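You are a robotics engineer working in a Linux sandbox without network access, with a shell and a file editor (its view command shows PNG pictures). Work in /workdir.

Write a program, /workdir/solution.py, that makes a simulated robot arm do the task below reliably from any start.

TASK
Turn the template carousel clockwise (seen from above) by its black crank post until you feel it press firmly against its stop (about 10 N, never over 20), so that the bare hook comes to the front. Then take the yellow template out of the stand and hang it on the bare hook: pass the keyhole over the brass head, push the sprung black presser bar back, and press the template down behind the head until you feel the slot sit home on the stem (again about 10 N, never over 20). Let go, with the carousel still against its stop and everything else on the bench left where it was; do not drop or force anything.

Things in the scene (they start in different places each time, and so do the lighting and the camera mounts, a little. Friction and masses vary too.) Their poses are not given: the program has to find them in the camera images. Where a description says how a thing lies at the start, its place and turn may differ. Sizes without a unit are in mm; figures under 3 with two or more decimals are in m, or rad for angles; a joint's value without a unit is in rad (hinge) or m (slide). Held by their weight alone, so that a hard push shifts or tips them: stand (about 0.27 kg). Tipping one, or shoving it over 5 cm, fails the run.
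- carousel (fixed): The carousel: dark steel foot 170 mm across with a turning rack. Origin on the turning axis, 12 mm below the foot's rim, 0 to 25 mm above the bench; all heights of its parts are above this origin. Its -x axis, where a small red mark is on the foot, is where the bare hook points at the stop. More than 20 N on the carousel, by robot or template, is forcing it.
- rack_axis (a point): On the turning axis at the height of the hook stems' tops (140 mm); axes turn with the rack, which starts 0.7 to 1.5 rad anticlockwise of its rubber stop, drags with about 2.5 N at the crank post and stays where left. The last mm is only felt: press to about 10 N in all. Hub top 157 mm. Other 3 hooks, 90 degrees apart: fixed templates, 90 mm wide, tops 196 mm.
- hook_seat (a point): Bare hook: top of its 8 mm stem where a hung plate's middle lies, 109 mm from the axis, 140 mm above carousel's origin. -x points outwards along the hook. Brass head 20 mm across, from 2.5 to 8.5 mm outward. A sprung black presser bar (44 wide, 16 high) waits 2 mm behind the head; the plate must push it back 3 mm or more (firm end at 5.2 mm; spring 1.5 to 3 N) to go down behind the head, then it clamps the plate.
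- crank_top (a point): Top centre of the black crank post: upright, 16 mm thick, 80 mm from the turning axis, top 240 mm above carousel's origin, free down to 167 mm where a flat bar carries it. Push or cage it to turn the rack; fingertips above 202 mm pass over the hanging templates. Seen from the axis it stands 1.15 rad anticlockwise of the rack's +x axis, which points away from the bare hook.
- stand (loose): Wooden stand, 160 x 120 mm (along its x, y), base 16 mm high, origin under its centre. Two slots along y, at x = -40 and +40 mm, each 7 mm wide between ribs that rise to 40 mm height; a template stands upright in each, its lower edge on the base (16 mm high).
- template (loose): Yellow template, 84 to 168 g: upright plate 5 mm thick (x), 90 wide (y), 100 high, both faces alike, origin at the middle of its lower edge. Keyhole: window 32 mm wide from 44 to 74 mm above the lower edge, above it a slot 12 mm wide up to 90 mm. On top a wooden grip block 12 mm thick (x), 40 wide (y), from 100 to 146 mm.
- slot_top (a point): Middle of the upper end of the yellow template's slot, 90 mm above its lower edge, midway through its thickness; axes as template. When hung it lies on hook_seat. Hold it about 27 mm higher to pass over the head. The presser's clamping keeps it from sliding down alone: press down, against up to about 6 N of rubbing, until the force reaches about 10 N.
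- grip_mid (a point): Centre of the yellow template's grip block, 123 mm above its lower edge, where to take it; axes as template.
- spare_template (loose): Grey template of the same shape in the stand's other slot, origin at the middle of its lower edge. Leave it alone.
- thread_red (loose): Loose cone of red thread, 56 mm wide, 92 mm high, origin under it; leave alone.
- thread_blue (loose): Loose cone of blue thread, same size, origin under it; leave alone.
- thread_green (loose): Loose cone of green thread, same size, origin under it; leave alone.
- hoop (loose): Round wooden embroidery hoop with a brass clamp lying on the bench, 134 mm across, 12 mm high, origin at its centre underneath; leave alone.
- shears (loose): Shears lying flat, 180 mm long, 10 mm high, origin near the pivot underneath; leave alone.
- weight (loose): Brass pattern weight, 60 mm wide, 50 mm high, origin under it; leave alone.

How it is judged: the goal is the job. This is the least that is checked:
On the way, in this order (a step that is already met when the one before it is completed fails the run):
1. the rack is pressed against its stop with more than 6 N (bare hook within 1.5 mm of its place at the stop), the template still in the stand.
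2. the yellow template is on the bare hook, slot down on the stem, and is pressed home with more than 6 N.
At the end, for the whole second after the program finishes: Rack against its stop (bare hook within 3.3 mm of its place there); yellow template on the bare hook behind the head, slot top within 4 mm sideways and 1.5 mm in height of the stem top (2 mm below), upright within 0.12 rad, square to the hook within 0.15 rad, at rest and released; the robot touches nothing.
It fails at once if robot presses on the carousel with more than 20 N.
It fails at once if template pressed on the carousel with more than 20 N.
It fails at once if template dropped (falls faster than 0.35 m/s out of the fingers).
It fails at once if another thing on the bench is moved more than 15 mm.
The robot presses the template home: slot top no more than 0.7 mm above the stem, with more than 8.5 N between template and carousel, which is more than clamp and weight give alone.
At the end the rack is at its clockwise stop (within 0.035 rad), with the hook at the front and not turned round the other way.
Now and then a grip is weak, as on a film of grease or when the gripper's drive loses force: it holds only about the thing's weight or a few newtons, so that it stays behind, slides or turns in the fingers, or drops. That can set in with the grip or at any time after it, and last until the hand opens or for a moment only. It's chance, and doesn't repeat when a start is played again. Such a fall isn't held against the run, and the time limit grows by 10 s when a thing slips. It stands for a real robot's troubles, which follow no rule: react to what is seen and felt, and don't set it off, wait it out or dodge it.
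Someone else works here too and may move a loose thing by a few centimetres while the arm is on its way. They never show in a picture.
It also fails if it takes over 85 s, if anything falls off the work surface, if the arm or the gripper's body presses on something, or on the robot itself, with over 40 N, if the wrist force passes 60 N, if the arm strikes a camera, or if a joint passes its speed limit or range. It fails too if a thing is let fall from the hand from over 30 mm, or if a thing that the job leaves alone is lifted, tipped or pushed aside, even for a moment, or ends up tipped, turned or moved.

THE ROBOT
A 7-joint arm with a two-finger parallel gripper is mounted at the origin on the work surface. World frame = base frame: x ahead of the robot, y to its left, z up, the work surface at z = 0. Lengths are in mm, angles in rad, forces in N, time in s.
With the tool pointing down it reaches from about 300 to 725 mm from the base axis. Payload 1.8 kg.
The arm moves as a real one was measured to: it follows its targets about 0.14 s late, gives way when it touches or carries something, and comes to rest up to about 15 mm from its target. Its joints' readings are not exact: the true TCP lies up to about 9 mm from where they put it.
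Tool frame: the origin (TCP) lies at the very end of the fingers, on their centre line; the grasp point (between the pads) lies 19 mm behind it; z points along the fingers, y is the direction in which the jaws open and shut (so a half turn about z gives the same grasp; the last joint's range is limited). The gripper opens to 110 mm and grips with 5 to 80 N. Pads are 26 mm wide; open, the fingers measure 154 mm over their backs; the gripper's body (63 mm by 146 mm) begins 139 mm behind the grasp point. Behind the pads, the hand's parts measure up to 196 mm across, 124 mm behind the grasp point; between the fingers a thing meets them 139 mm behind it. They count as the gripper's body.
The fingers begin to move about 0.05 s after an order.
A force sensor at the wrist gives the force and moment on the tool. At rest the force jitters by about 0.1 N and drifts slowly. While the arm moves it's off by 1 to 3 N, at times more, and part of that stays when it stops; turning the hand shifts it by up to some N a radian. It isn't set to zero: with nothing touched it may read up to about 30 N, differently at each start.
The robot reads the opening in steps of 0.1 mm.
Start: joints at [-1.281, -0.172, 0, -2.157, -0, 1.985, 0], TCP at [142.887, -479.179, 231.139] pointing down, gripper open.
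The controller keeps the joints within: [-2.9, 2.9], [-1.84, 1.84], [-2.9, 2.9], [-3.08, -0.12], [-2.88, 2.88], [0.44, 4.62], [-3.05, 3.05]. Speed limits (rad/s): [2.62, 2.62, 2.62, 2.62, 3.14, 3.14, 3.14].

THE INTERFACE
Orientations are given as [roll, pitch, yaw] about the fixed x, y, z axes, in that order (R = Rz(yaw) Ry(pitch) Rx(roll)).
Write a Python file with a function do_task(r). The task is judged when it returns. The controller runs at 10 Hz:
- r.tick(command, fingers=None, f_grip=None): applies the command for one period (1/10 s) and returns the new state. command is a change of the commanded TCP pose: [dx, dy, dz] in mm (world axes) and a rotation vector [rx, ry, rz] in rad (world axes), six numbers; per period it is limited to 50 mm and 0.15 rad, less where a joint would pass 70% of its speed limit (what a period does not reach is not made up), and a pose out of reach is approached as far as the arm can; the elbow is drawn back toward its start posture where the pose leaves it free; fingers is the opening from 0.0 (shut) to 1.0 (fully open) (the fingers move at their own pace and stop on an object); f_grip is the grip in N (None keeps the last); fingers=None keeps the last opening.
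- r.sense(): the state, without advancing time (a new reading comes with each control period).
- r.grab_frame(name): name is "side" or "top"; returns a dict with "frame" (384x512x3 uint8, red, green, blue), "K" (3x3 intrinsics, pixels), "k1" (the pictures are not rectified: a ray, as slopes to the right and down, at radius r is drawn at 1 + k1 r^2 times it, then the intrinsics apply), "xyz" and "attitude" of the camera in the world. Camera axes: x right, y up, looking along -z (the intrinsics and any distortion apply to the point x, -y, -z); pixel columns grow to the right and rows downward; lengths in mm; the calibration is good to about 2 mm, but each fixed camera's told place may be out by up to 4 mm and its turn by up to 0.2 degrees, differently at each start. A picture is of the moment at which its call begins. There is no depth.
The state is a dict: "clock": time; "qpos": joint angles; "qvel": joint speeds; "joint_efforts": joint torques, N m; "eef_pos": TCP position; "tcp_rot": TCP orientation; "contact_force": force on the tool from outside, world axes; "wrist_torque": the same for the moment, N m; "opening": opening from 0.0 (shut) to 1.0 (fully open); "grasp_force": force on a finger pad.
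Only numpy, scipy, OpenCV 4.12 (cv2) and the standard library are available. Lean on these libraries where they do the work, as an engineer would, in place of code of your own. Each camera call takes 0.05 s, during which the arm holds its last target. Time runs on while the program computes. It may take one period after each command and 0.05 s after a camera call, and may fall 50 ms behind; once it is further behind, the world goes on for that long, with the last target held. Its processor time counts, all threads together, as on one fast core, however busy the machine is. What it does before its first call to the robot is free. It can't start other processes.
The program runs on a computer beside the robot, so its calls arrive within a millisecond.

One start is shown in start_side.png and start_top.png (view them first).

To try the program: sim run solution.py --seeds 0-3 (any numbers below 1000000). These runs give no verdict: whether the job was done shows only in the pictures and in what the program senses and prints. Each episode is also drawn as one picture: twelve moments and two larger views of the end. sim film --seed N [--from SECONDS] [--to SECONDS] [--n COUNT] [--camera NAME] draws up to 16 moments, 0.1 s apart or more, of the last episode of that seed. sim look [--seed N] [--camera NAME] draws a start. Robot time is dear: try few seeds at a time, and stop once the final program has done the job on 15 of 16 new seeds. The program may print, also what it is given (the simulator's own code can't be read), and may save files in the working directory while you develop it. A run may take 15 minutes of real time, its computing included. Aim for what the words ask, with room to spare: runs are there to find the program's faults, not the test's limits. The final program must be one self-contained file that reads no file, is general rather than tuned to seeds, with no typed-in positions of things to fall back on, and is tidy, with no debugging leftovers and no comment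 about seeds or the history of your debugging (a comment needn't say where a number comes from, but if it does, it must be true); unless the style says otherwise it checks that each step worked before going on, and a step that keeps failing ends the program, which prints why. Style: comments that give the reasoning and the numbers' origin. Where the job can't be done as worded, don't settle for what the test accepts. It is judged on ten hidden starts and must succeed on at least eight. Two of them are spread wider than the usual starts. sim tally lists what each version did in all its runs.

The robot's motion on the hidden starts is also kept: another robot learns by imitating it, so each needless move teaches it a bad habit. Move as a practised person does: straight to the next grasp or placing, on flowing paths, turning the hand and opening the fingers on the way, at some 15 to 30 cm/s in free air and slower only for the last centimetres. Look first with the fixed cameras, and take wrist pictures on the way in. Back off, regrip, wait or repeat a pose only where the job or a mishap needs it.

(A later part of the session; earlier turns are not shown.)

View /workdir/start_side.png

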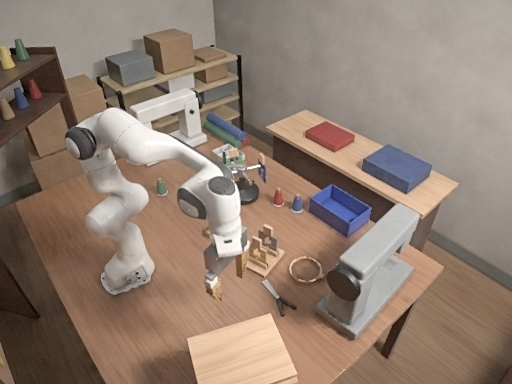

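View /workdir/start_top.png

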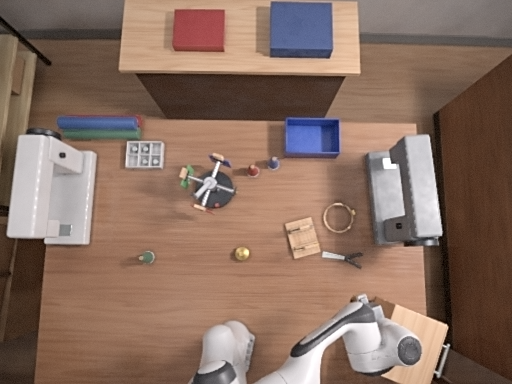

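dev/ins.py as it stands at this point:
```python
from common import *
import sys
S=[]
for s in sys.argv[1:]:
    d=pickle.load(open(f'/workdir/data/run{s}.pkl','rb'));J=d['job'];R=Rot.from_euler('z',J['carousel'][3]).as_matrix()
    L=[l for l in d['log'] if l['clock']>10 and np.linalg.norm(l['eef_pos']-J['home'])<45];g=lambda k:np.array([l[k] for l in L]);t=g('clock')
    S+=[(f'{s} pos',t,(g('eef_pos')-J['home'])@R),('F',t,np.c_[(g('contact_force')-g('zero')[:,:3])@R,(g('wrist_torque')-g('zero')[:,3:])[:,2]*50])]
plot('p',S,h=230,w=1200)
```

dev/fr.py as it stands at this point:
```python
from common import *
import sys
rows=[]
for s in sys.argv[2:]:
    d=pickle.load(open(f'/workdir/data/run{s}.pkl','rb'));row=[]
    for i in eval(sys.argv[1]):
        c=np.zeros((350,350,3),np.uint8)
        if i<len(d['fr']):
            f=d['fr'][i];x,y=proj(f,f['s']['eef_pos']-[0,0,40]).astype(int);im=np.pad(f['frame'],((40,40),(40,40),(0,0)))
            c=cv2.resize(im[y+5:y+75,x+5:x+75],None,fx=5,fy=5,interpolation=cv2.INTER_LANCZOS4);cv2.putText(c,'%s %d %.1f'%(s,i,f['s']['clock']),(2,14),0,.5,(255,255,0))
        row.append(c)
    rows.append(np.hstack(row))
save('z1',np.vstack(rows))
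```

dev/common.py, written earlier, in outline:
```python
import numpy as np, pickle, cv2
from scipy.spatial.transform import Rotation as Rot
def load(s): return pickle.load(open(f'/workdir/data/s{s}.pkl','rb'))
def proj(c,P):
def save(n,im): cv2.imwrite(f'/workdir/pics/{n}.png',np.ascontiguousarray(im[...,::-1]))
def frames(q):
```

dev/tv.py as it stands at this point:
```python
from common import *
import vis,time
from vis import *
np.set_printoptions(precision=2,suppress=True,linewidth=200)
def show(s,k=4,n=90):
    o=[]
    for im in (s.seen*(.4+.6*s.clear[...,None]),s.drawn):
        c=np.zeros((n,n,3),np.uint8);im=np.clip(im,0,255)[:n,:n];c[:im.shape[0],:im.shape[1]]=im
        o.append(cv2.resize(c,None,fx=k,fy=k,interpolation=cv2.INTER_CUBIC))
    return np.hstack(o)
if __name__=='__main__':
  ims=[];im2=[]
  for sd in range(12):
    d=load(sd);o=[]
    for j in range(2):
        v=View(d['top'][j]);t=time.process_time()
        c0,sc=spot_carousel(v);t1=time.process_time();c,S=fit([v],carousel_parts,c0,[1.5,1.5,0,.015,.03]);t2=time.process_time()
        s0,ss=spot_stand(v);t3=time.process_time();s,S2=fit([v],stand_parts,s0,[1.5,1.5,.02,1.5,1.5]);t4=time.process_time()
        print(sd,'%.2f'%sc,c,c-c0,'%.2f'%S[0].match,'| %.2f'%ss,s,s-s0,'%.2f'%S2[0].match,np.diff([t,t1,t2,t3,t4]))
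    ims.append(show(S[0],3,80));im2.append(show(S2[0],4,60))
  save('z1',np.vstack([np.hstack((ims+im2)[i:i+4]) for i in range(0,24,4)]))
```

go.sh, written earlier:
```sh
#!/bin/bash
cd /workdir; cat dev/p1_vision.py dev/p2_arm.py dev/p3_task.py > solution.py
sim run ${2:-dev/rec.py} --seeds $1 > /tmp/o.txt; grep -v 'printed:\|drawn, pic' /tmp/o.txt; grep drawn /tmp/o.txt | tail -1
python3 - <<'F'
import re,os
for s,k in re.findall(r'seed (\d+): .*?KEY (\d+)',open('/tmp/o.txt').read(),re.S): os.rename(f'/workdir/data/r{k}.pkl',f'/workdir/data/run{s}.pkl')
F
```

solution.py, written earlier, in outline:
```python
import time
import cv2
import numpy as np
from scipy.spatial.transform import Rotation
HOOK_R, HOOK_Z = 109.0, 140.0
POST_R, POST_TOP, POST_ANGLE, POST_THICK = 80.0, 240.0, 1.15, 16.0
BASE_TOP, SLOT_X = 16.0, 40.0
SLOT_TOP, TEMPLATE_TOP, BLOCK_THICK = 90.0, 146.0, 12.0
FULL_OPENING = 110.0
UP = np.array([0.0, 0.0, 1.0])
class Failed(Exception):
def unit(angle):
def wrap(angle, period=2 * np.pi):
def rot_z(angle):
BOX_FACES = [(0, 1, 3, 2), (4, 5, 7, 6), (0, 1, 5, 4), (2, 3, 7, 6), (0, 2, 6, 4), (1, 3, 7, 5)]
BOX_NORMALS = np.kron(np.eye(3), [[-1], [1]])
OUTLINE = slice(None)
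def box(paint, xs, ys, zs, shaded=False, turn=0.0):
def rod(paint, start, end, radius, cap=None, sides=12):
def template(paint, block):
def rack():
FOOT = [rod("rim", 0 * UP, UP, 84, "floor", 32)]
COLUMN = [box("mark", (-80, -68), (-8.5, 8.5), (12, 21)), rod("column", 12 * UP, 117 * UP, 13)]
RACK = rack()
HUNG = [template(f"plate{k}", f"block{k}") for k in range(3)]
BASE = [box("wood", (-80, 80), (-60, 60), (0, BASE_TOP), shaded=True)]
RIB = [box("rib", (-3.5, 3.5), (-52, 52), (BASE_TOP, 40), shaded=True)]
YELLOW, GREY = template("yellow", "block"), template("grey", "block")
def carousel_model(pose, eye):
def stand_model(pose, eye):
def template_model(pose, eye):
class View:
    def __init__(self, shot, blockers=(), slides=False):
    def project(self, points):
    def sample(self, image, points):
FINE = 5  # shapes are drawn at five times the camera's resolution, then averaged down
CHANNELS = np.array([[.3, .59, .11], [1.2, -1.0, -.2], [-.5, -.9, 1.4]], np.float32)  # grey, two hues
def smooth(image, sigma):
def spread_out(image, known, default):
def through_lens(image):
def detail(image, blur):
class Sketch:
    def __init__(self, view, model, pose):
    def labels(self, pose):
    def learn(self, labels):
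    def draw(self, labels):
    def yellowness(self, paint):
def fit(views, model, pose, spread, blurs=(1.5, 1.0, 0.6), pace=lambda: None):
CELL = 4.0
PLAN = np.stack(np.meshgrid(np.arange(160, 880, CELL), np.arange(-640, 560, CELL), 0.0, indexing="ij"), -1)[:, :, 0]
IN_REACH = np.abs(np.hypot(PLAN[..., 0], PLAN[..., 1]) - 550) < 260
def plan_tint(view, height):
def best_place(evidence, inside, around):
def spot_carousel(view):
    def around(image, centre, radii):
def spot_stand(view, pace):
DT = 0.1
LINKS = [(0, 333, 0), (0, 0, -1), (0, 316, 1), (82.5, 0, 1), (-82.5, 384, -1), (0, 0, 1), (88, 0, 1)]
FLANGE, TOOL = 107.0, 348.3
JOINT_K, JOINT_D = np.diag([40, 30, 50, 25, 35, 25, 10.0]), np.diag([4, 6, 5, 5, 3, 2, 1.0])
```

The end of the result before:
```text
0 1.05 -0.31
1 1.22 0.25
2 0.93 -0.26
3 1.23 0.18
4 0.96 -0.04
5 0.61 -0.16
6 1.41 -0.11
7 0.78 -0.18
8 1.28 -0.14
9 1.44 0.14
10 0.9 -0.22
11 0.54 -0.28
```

```bash
cd /workdir; dev/go.sh 0,4,5,7-15 dev/probe.py | sed 's/np.float32//g' | grep -v '^    top'; sim tally
```

```text
seed 0: ran (17.0 s)
  peaks (forces smoothed over 0.04 s; joint_speed as a share of its limit): {'wrist_N': 12.22, 'joint_speed': 0.37}
    side 2.700000000000001 [660.3  -10.06  10.23   1.05  -0.31  -3.     9.57] [(0.9217621), (0.7624078)]
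    drag 2.1222044125252375 lever -0.4073089988747416 post [712.51  50.28 222.35] 7.499999999999989
    stand 7.799999999999988 [ 511.51 -172.26   -0.06    0.94    0.9    -3.86    5.89] [(0.6764115), (0.80530524)] 0.27612054
    stop 7.899999999999988 [660.3  -10.06  10.23  -0.3   -0.31  -3.     9.57] [(0.87374103), (0.6215162)] offset [-0.78  0.41  0.  ]
    grasp 10.59999999999998 9.815384615384616 [-0.27  0.04  2.04] [-0.02  0.13 -0.01] [0.51 0.33 1.23]
    depth -7.2463151506530465 [-3.6   1.57 -0.66] [0.57 1.56 0.  ]
    Stopped: head
    KEY 391667 clock 15.7 t 15.7
seed 4: ran (42.0 s)
  peaks (forces smoothed over 0.04 s; joint_speed as a share of its limit): {'wrist_N': 13.81, 'joint_speed': 0.34}
    side 3.1000000000000014 [628.7  162.01   8.81   0.96  -0.04  -3.67   1.04] [(0.91519505), (0.8459816)]
    drag 3.5502834126876603 lever 0.6502155293359388 post [667.35 235.4  221.34] 7.699999999999989
    stand 8.099999999999987 [ 447.57 -314.4     0.11    1.34    0.4    -2.19   -0.3 ] [(0.71760416), (0.8075765)] 0.24277991
    stop 8.199999999999987 [628.7  162.01   8.81  -0.03  -0.04  -3.67   1.04] [(0.86699605), (0.7494708)] offset [3.9  1.33 0.  ]
    grasp 11.899999999999975 9.815384615384616 [-0.6  -0.11  2.43] [-0.02  0.1  -0.01] [ 1.15 -0.    1.71]
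    depth 207.47983308003722 [-4.24  0.44 -0.95] [0.02 1.41 0.  ]
    TRUTH [197.54  39.89  20.14] [-0.58 -0.76 10.36]
    KEY 377280 clock 40.7 t 40.7
seed 5: ran (25.6 s)
  peaks (forces smoothed over 0.04 s; joint_speed as a share of its limit): {'wrist_N': 12.48, 'joint_speed': 0.57}
    side 3.3000000000000016 [637.66 169.63  13.62   0.61  -0.16  -2.07  -2.73] [(0.90784895), (0.825946)]
    drag 2.7127977361284548 lever 2.7411723815847457 post [682.54 239.58 226.82] 7.39999999999999
    stand 7.799999999999988 [ 451.94 -218.5     2.91   -0.93   -3.1    -0.15   -1.07] [(0.685264), (0.7978599)] -0.27489108
    stop 7.899999999999988 [637.66 169.63  13.62  -0.13  -0.16  -2.07  -2.73] [(0.8419525), (0.6752595)] offset [3.27 1.62 0.  ]
    grasp 11.399999999999977 9.815384615384616 [ 0.14 -0.3   0.11] [ 0.02 -0.03  0.  ] [0.42 0.09 1.06]
    depth 3.797283199538367 [-3.72  0.82  0.14] [0.19 1.56 0.06]
    TRUTH [2.81 8.45 0.52] [-0.97 -0.4   9.75]
    KEY 385549 clock 24.3 t 24.3
seed 7: ran (25.65 s)
  peaks (forces smoothed over 0.04 s; joint_speed as a share of its limit): {'wrist_N': 12.59, 'joint_speed': 0.49}
    side 3.3000000000000016 [627.   183.11  16.28   0.78  -0.18  -5.1   -2.  ] [(0.91177547), (0.83043885)]
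    drag 2.997959419031277 lever 2.833426278165912 post [673.99 251.58 228.81] 7.799999999999988
    stand 8.199999999999987 [ 541.21 -338.88    3.65    1.66   -1.74   -3.75    0.36] [(0.76877344), (0.77877915)] -0.3023631
    stop 8.299999999999986 [627.   183.11  16.28  -0.18  -0.18  -5.1   -2.  ] [(0.8851298), (0.7322099)] offset [2.   2.33 0.  ]
    grasp 11.999999999999975 9.930859728506789 [ 1.79 -0.1   2.63] [-0.09 -0.45  0.02] [0.89 0.79 1.4 ]
    depth 4.486153617355204 [-4.2   0.43 -1.05] [0.24 1.45 0.06]
    TRUTH [ 1.74  7.68 23.81] [-0.55  0.81 10.99]
    KEY 373934 clock 24.4 t 24.4
seed 8: ran (24.8 s)
  peaks (forces smoothed over 0.04 s; joint_speed as a share of its limit): {'wrist_N': 12.11, 'joint_speed': 0.45}
    side 3.0000000000000013 [595.5  154.5   10.37   1.28  -0.14   0.64   6.13] [(0.9230863), (0.8260349)]
    drag 4.500851341513718 lever 0.4336546885326935 post [637.71 224.   221.91] 7.599999999999989
    stand 7.999999999999988 [ 414.95 -248.31    2.78    1.55   -2.86    1.36    6.98] [(0.75808483), (0.75422)] -0.20890492
    stop 8.099999999999987 [595.5  154.5   10.37  -0.14  -0.14   0.64   6.13] [(0.89874965), (0.7684832)] offset [-0.56  1.89  0.  ]
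    grasp 11.599999999999977 9.815384615384616 [ 0.84 -0.06 -0.07] [0.01 0.02 0.01] [ 0.37 -0.33  1.08]
    depth 5.37572490242432 [-4.28  0.61 -0.46] [0.37 1.56 0.07]
    TRUTH [ 2.67  5.92 18.54] [-0.23  0.98 10.86]
    KEY 407593 clock 23.5 t 23.5
seed 9: ran (23.3 s)
  peaks (forces smoothed over 0.04 s; joint_speed as a share of its limit): {'wrist_N': 11.68, 'joint_speed': 0.35}
    side 2.800000000000001 [648.33  93.16  15.07   1.44   0.14 -12.12   2.07] [(0.8851509), (0.7522397)]
    drag 2.7056943715545865 lever 3.2677147223454397 post [666.95 172.92 227.15] 7.29999999999999
    stand 7.699999999999989 [ 437.49 -132.19    0.      1.09   -1.07  -11.7     2.53] [(0.592224), (0.79124606)] 0.2890237
    stop 7.799999999999988 [648.33  93.16  15.07   0.17   0.14 -12.12   2.07] [(0.8449052), (0.6190746)] offset [-1.4  2.3  0. ]
    grasp 10.69999999999998 9.815384615384616 [-0.69  0.21  1.11] [-0.03  0.08  0.  ] [0.51 0.65 1.15]
    depth 2.780999920580012 [-4.21 -0.43 -0.74] [-0.18  1.46  0.01]
    TRUTH [1.87 4.12 1.02] [-1.35 -0.22 10.9 ]
    KEY 384696 clock 22.0 t 22.0
seed 10: ran (24.2 s)
  peaks (forces smoothed over 0.04 s; joint_speed as a share of its limit): {'wrist_N': 12.68, 'joint_speed': 0.31}
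    side 3.0000000000000013 [618.91 112.3   18.69   0.9   -0.21  -7.09  -2.98] [(0.92245495), (0.6868136)]
    drag 3.514573948274805 lever 3.626991728756856 post [668.28 179.59 231.37] 7.499999999999989
    stand 7.899999999999988 [ 467.74 -272.3    -0.03    1.17    0.21   -4.68   -3.55] [(0.6563699), (0.81643593)] 0.26114243
    stop 7.999999999999988 [618.91 112.3   18.69  -0.23  -0.21  -7.09  -2.98] [(0.8835372), (0.72405124)] offset [1.01 3.57 0.  ]
    grasp 11.399999999999977 9.815384615384616 [-0.65  0.98  4.4 ] [ 0.08  0.35 -0.02] [1.56 0.46 1.87]
    depth 3.5329800952726544 [-3.73  0.82 -0.79] [0.45 1.46 0.05]
    TRUTH [ 1.11  4.66 23.25] [-0.58  1.04 10.86]
    KEY 412251 clock 22.9 t 22.9
seed 11: ran (19.85 s)
  peaks (forces smoothed over 0.04 s; joint_speed as a share of its limit): {'wrist_N': 12.75, 'joint_speed': 0.44}
    side 3.1000000000000014 [593.31 124.16  14.97   0.54  -0.28   1.57  -4.23] [(0.9222953), (0.7525896)]
    drag 3.0418806825096762 lever -0.003431569281065183 post [649.42 183.84 227.87] 7.699999999999989
    stand 8.099999999999987 [ 415.59 -414.64    0.49   -1.54    0.54    2.38   -2.61] [(0.7468939), (0.67384464)] 0.2904104
    stop 8.199999999999987 [593.31 124.16  14.97  -0.29  -0.28   1.57  -4.23] [(0.8450054), (0.72856915)] offset [ 3.62 -0.69  0.  ]
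    grasp 12.099999999999975 9.815384615384616 [0.06 0.3  4.26] [-0.05  0.06 -0.01] [1.29 0.73 1.73]
    depth -6.803560405820336 [-3.56  1.54 -0.73] [0.6  1.45 0.04]
    Stopped: head
    KEY 383648 clock 18.6 t 18.6
seed 12: ran (18.5 s)
  peaks (forces smoothed over 0.04 s; joint_speed as a share of its limit): {'wrist_N': 11.91, 'joint_speed': 0.6}
    side 3.2000000000000015 [605.11 191.7    9.48   0.79  -0.22  -8.48   4.04] [(0.8916871), (0.83531564)]
    drag 2.3407396532925775 lever 0.7730140551924006 post [653.01 257.34 222.07] 7.599999999999989
    stand 7.899999999999988 [ 407.34 -189.24    0.66    0.6    -2.58   -5.43    2.54] [(0.70702267), (0.65258515)] 0.3659028
    stop 8.099999999999987 [605.11 191.7    9.48  -0.18  -0.22  -8.48   4.04] [(0.85876346), (0.60644627)] offset [ 2.48 -0.22  0.  ]
    grasp 11.499999999999977 9.815384615384616 [-0.02  0.61  1.01] [-0.04 -0.05 -0.  ] [ 0.39 -0.07  1.02]
    depth -9.612433543998085 [-4.22  1.04 -0.8 ] [0.41 1.49 0.03]
    Stopped: head
    KEY 396238 clock 17.2 t 17.2
seed 13: ran (24.7 s)
  peaks (forces smoothed over 0.04 s; joint_speed as a share of its limit): {'wrist_N': 14.37, 'joint_speed': 0.46}
    side 3.2000000000000015 [589.41 187.69  17.83   0.62  -0.14  -5.16   2.66] [(0.9197521), (0.76218677)]
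    drag 3.266849665901602 lever 2.4694686054103285 post [633.44 256.2  230.53] 7.799999999999988
    stand 8.199999999999987 [ 447.63 -241.02    0.45    1.74   -0.73   -4.29    4.38] [(0.69302315), (0.7762596)] 0.34683287
    stop 8.299999999999986 [589.41 187.69  17.83  -0.15  -0.14  -5.16   2.66] [(0.88368195), (0.6804137)] offset [0.83 1.19 0.  ]
    grasp 11.799999999999976 9.930859728506789 [ 0.72 -0.7   2.17] [-0.03 -0.46  0.02] [0.87 0.78 1.52]
    depth 2.3184227325345796 [-4.47  0.82 -0.2 ] [0.34 1.42 0.05]
    TRUTH [-0.5   4.99 23.46] [-0.61  1.64 11.12]
    KEY 409912 clock 23.4 t 23.4
seed 14: ran (27.75 s)
  peaks (forces smoothed over 0.04 s; joint_speed as a share of its limit): {'wrist_N': 12.64, 'joint_speed': 0.3}
    side 2.700000000000001 [598.55  78.93   8.21   1.43   0.16   1.63   4.37] [(0.8707295), (0.7674618)]
    drag 4.099604943204168 lever -3.3246803396529003 post [622.68 153.36 219.23] 7.29999999999999
    stand 7.599999999999989 [ 486.29 -285.19    0.26   -0.71    2.41    2.98    3.59] [(0.65479374), (0.8354858)] 0.36148047
    stop 7.799999999999988 [598.55  78.93   8.21   0.19   0.16   1.63   4.37] [(0.8372079), (0.6758723)] offset [ 5.89 -3.46  0.  ]
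    grasp 10.999999999999979 9.930859728506789 [0.66 0.04 2.38] [-0.1 -0.2  0. ] [ 1.09 -0.08  2.03]
    depth 6.756008122037211 [-3.68 -0.44 -0.8 ] [-0.3   1.56  0.02]
    TRUTH [ 2.71 37.99  7.83] [-0.59  2.77 10.09]
    KEY 407044 clock 26.4 t 26.5
seed 15: stopped at 85.00 s: out of time (85.0 s)
  peaks (forces smoothed over 0.04 s; joint_speed as a share of its limit): {'wrist_N': 13.86, 'joint_speed': 0.57}
    side 3.2000000000000015 [696.18 135.51  18.     0.95  -0.25   0.18   1.35] [(0.9048815), (0.7445468)]
    drag 4.41760028204085 lever -3.1293891962783316 post [743.61 192.72 226.95] 8.799999999999986
    stand 9.099999999999985 [ 521.13 -340.92    0.09    1.69    0.55   -0.82    4.47] [(0.5934694), (0.7336512)] 0.36829448
    stop 9.299999999999985 [696.18 135.51  18.    -0.24  -0.25   0.18   1.35] [(0.8565713), (0.61873496)] offset [-1.64 -5.98  0.  ]
    grasp 14.399999999999968 0.4619004524886878 [0.07 0.03 0.32] [ 0.    0.01 -0.  ] [109.47  -1.78  36.44]
12 run
seed 15 drawn, picture: /workdir/pics/film_44_15.png
version 1, dev/grab.py: 2 runs, on seeds 0-1; peak wrist force 0 N, highest fall 0 mm, largest shift of a thing to be left alone 0 mm
version 2, dev/grab.py: 12 runs, on seeds 0-11; peak wrist force 0 N, highest fall 0 mm, largest shift of a thing to be left alone 0 mm
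version 3, dev/exp1.py: 2 runs, on seeds 3-4; peak wrist force 1 N, highest fall 0 mm, largest shift of a thing to be left alone 0 mm
version 4, dev/exp2.py: 8 runs, on seeds 0-7; peak wrist force 1 N, highest fall 0 mm, largest shift of a thing to be left alone 0 mm
version 5, dev/rec.py: 8 runs, on seeds 0-7; peak wrist force 14 N, highest fall 0 mm, largest shift of a thing to be left alone 10 mm
version 6, dev/probe.py: 12 runs, on seeds 0,4-5,7-15; peak wrist force 14 N, highest fall 0 mm, largest shift of a thing to be left alone 10 mm
The program as it stands hasn't run.
```

```bash
cd /workdir/dev; python3 ins.py 7 8 9 14; python3 fr.py "[5,7,8,9,10]" 4 14 11 12 0
```

View /workdir/pics/p.png

View /workdir/pics/z1.png

View /workdir/pics/film_44_15.png

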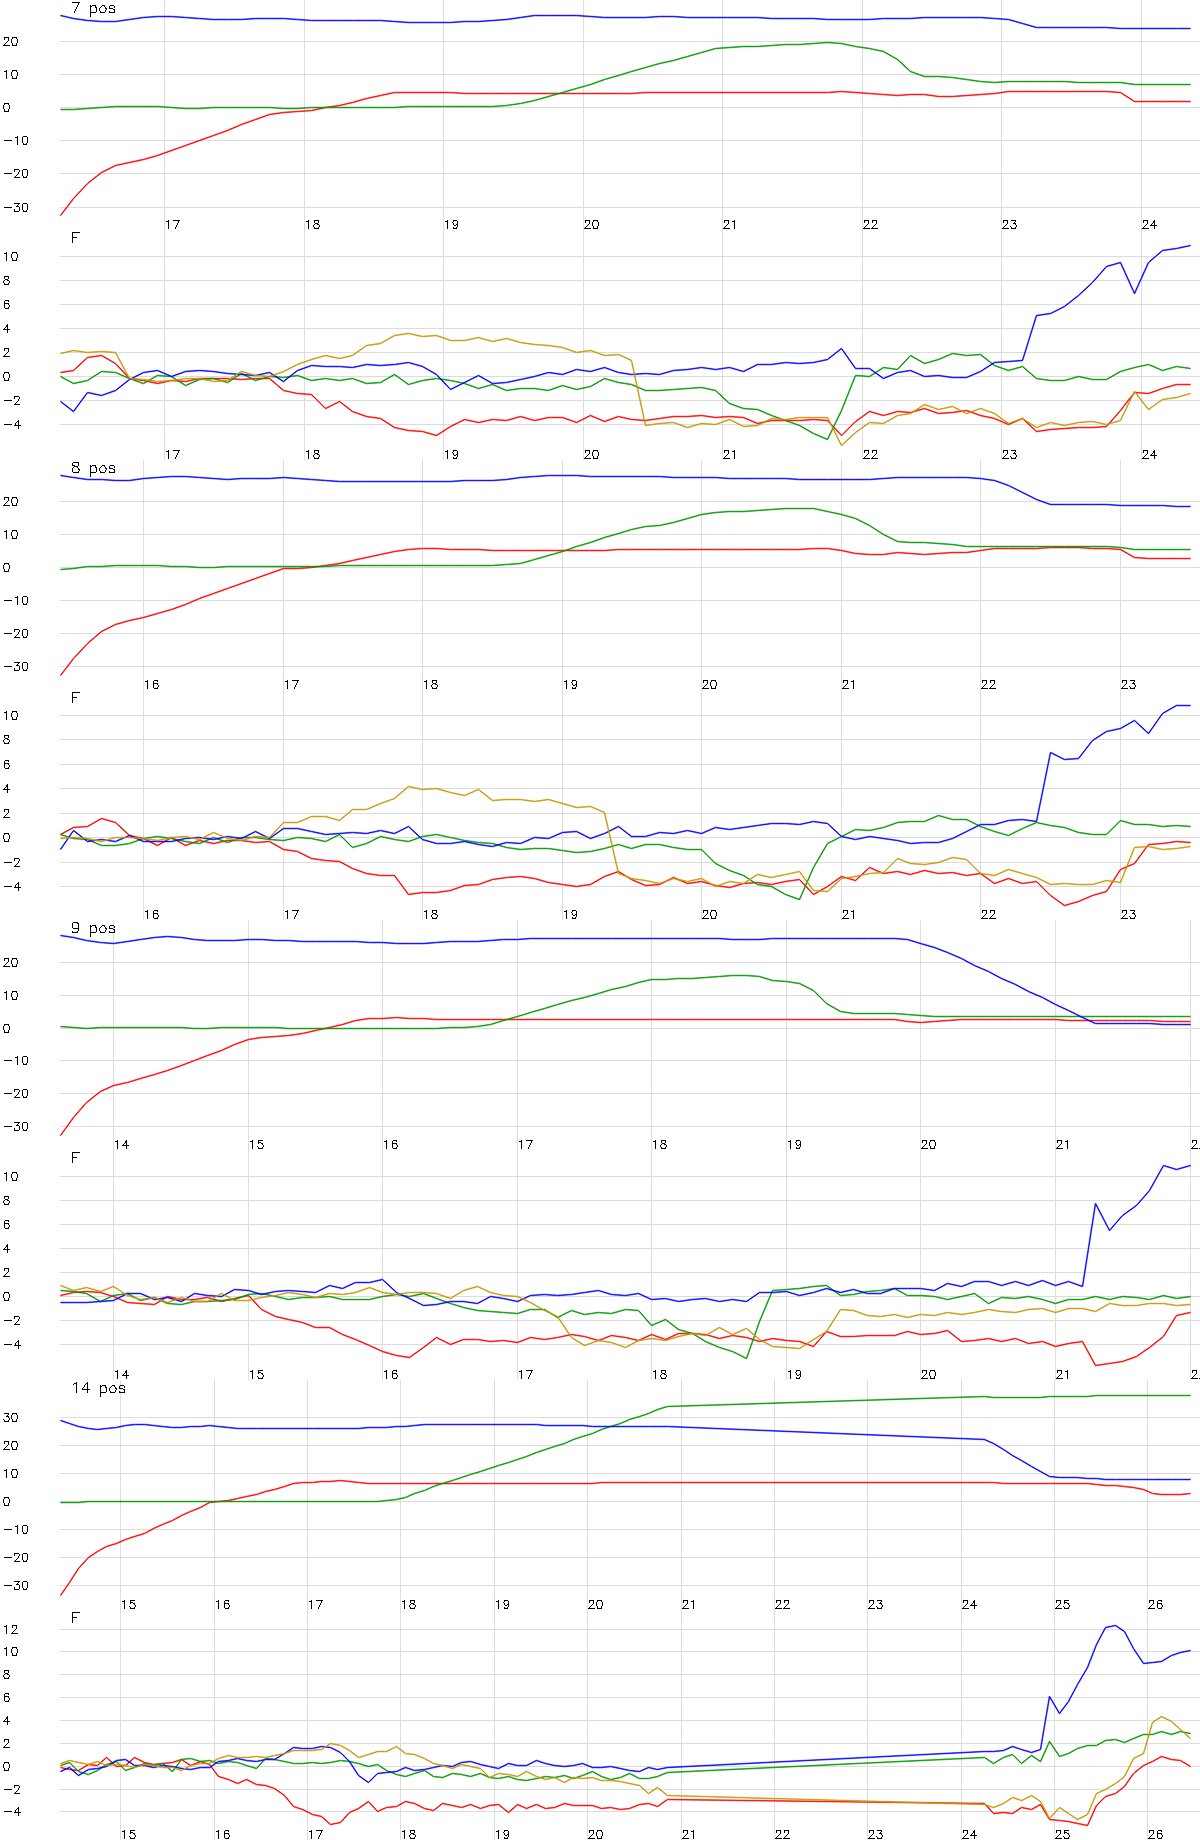

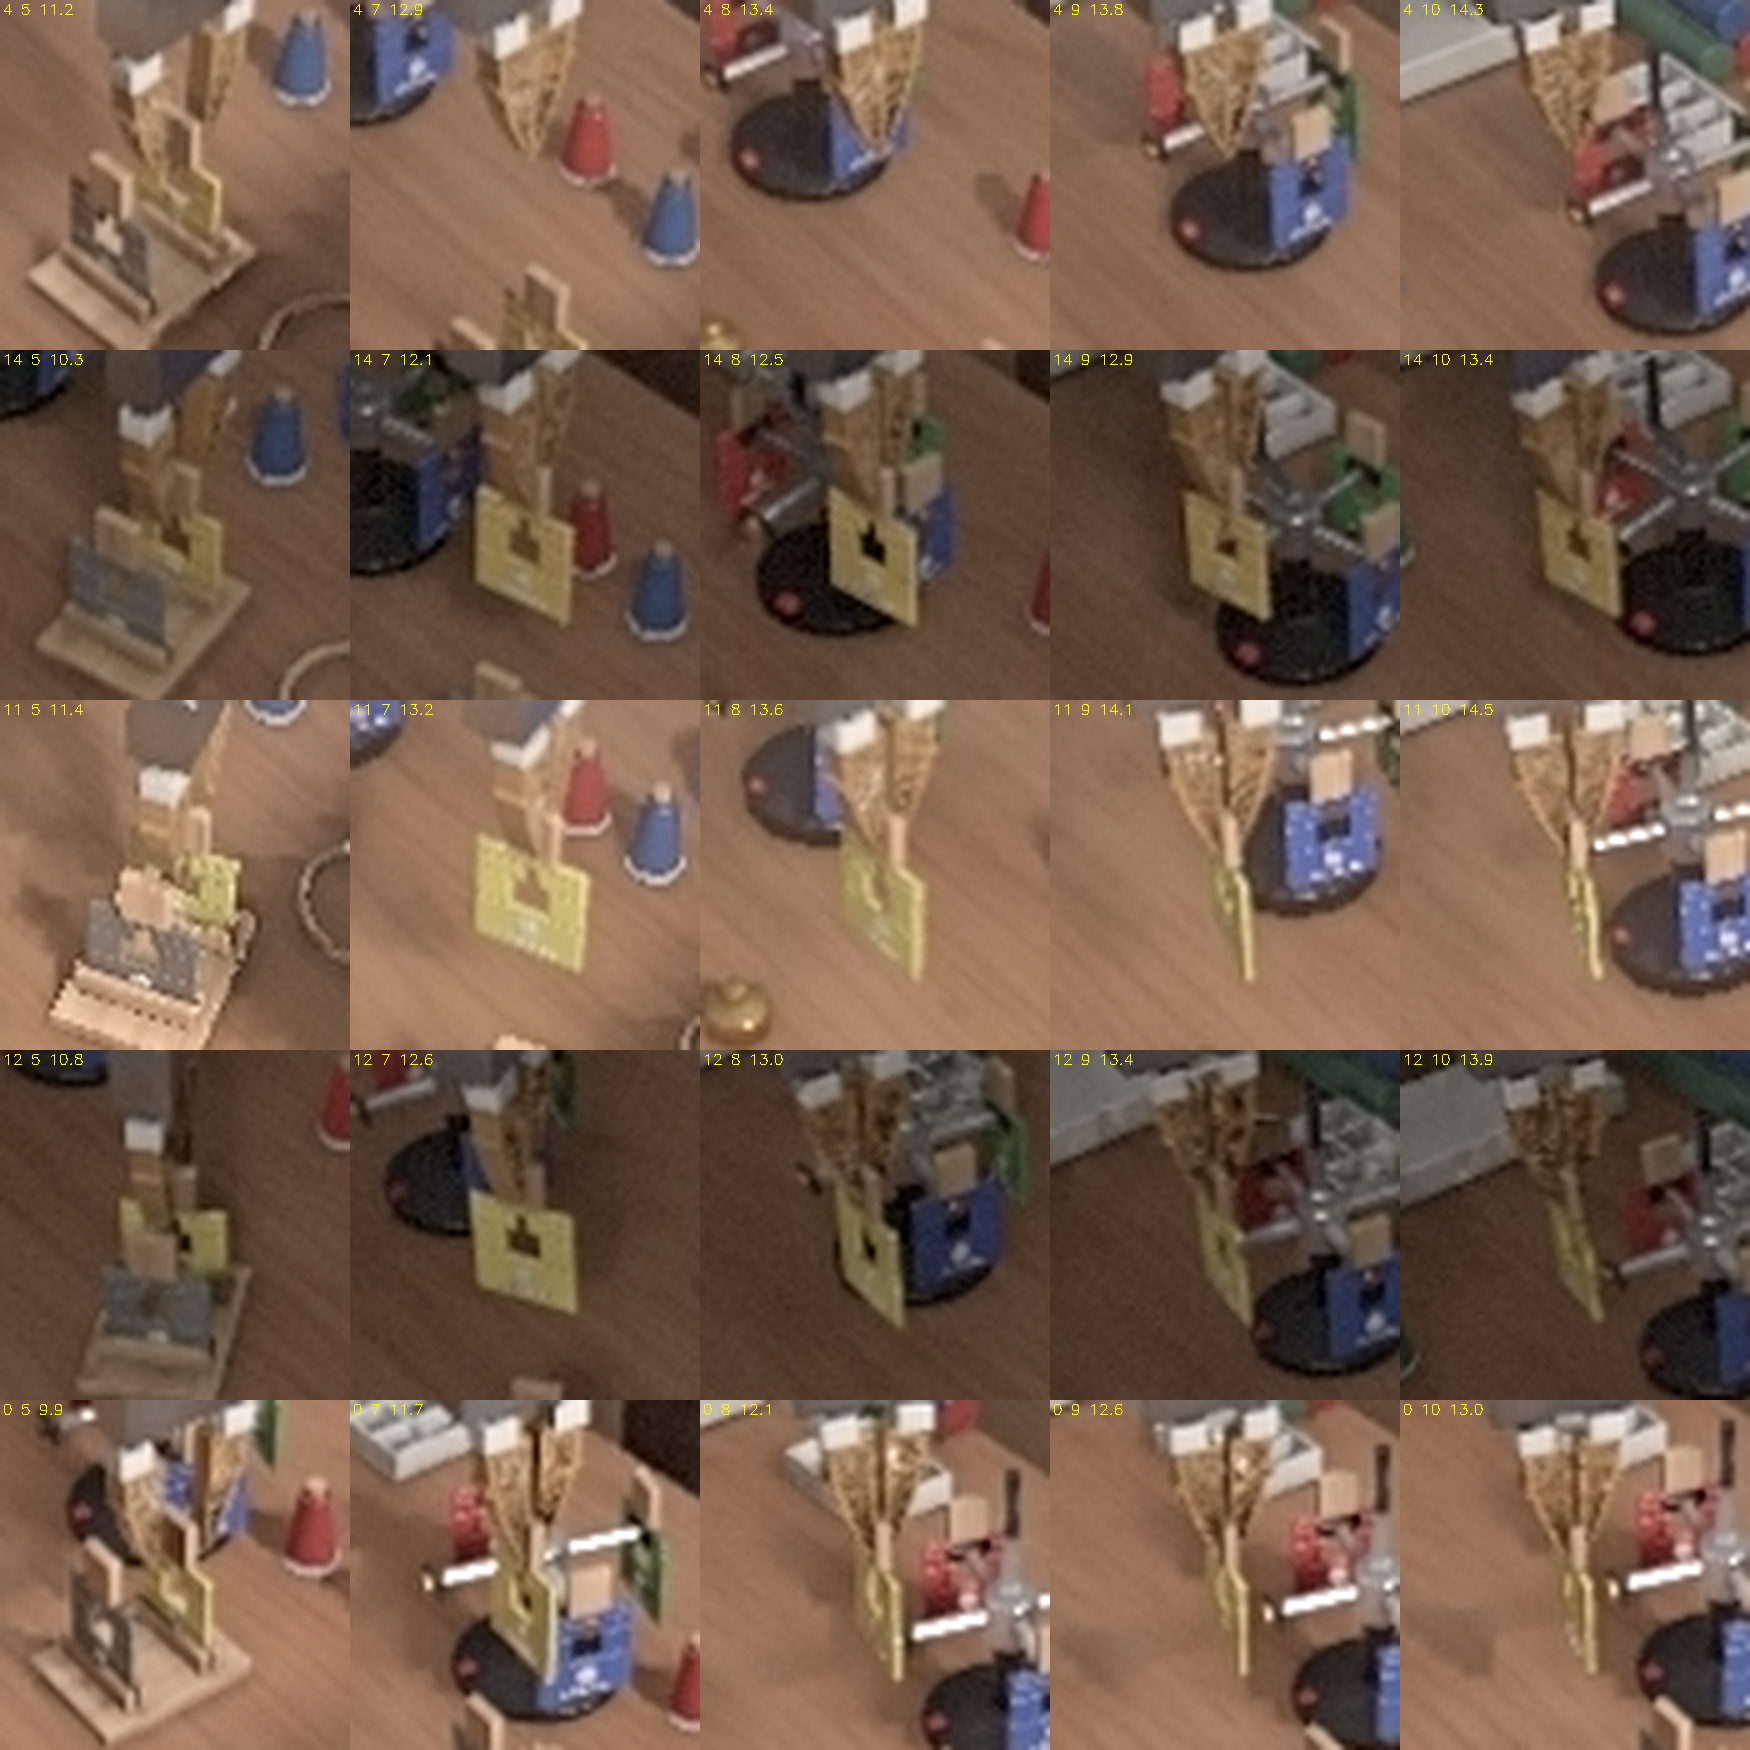

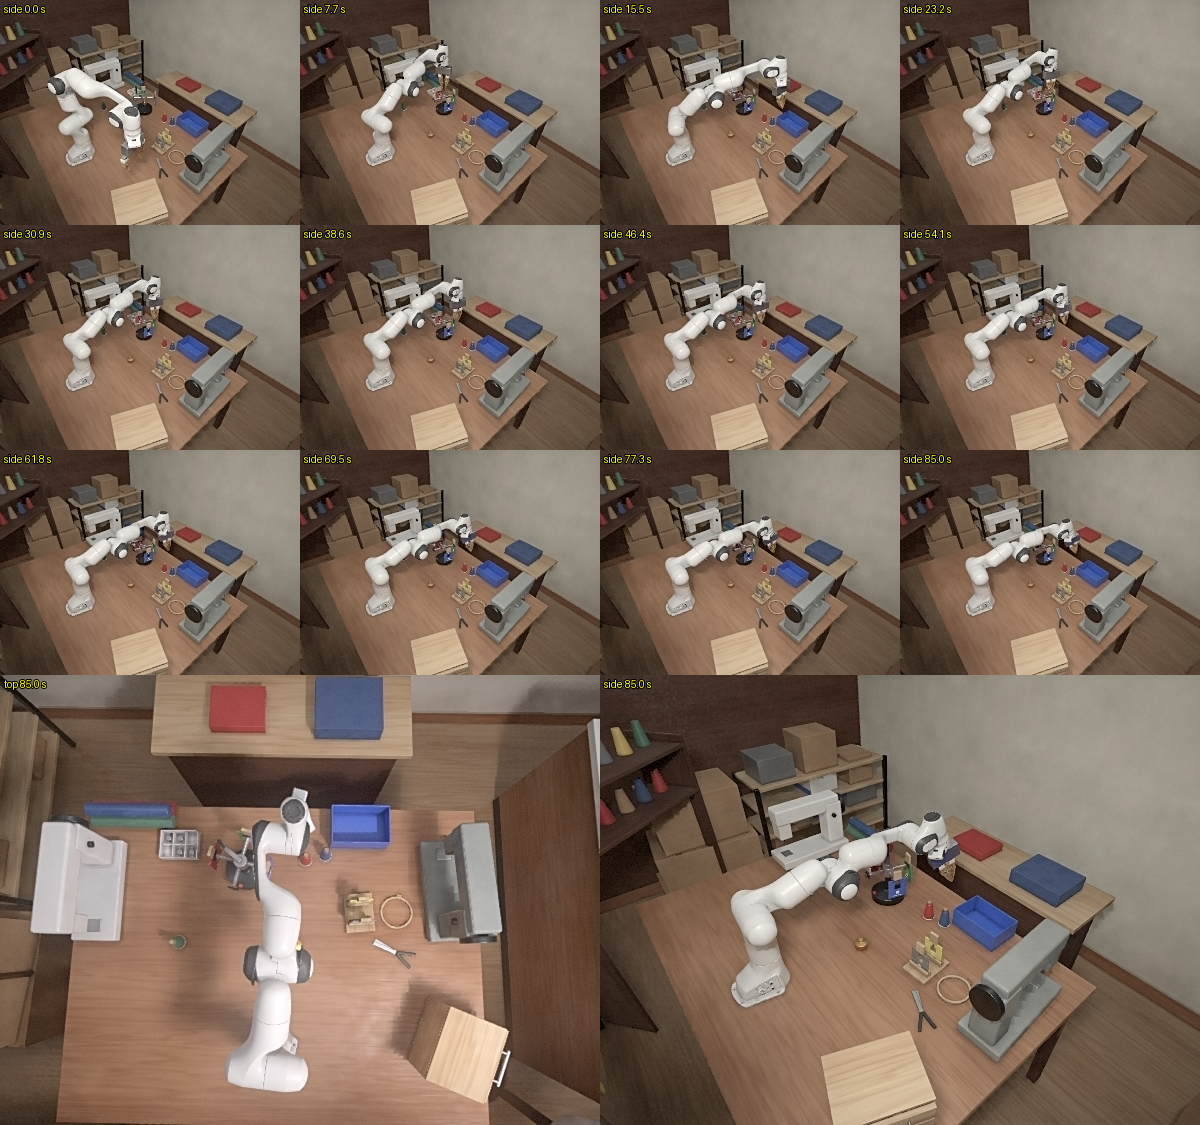

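```bash
cd /workdir/dev; cat > ih.py <<'E'
from common import *
import sys;sys.path.insert(0,'..')
import solution as S
from solution import *
from tv import show
class FR:
    def __init__(s,f): s.f=f
    def sense(s): return s.f['s']
    def grab_frame(s,n): return s.f
def view(f):
    a=Arm(FR(f));return a,a.look(f['name'])
def getrun(s): return pickle.load(open(f'/workdir/data/run{s}.pkl','rb'))
T={5:(2.8,6,.5),7:(1.8,5,2),8:(2.7,3.7,-3.5),9:(1,2.5,1),10:(1,2.7,1),13:(-.4,3,1.5),0:(2,np.nan,-9),1:(3,3.5,-4.1),2:(.3,0,1.8),3:(.8,3.4,1.5),6:(2.3,2,-1.3),11:(np.nan,)*3,12:(np.nan,)*3,14:(np.nan,)*3}
if __name__=='__main__':
  ims=[]
  for s,tr in T.items():
    d=getrun(s);J=d['job'];c=J['carousel'];R=rot_z(c[3]);o=[]
    for f in [f for f in d['fr'][6:] if f['name']=='side' and f['s']['eef_pos'][2]>190 and f['s']['opening']<.15]:
        a,v=view(f);p0=np.r_[a.pos-J['offset']+a.rot.apply([0,0,20]),f['s']['tcp_rot'][2]+np.pi/2,0,c[-2:]]
        p,(sk,)=fit([v],template_model,p0,[0,0,0,0,0,10,10],(1.5,1,.6))
        o.append('%s %.2f'%((p-p0)[-2:].round(1),sk.match))
    ims.append(show(sk,5,44))
    print(s,'truth',(-R@tr@v.slide).round(1),' '.join(o))
  ims+=[ims[0]*0]*(-len(ims)%4);save('z1',np.vstack([np.hstack(ims[i:i+4]) for i in range(0,len(ims),4)]))
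E
OMP_NUM_THREADS=1 python3 ih.py
```

View /workdir/pics/z1.png

```text
5 truth [1.  4.5] [0.9 1.9] 0.88 [1.7 2.5] 0.85 [3.6 3.1] 0.89 [4.  3.2] 0.81 [3.5 2.1] 0.85 [3.8 2.3] 0.86
7 truth [1.  4.8] [3.3 2.8] 0.51 [-0.2  4. ] 0.67 [0.4 4.4] 0.84 [2.8 4.9] 0.78 [1.7 3.9] 0.69 [2.5 3.4] 0.64 [2.5 5.3] 0.65
8 truth [-0.4  0.2] [-2.8  2.1] 0.82 [-1.3  0.5] 0.77 [0.8 1.4] 0.64 [0.3 1.9] 0.75 [-1.3  2.4] 0.79 [-1.   3.2] 0.80
9 truth [1.2 2.3] [1.8 1.8] 0.85 [2.9 2. ] 0.85 [2.4 0.7] 0.77 [3.2 1.3] 0.76
10 truth [0.2 2.6] [-0.6  1.8] 0.81 [-0.1  1.6] 0.81 [1.3 3.3] 0.80 [1.7 2.2] 0.77 [1.6 1.6] 0.71 [1.7 2.7] 0.82
13 truth [1.9 2.7] [1.2 1.6] 0.92 [0.4 1.8] 0.89 [2.9 1.5] 0.80 [2.8 0.9] 0.64 [2.5 2.9] 0.69 [2.5 1. ] 0.72
0 truth [nan nan] [-1.9 -2.5] 0.68 [-0.5 -4.4] 0.81 [-0.2 -4.1] 0.77 [ 0.3 -2.2] 0.57
1 truth [ 1.1 -0.4] [ 1.1 -0.9] 0.94 [2.  1.2] 0.93
2 truth [-0.3  1.5] [1.6 5.3] 0.79 [0.2 4.1] 0.51
3 truth [2.2 2.9] [1.5 1.2] 0.82 [3.6 2.5] 0.74
6 truth [-0.8  0.8] [ 0.4 -0.3] 0.68 [-0.2  2.4] 0.78
11 truth [nan nan] [2.9 5.3] 0.84 [3.2 4.6] 0.64 [1.9 3.8] 0.70 [4.  6.6] 0.65 [3.7 5.7] 0.65 [ 2.5 -0.5] 0.58 [ 5.9 -1.3] 0.48
12 truth [nan nan] [ 3.6 -1.4] 0.93 [3.9 1.2] 0.90 [3.5 0.5] 0.83 [4.4 4.8] 0.81 [3.4 2.6] 0.77 [3.9 2.5] 0.84
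14 truth [nan nan] [ 1.  -0.7] 0.91 [0.7 1. ] 0.90 [2.4 1.3] 0.90 [2.7 1.2] 0.86 [2.4 0.8] 0.89
```

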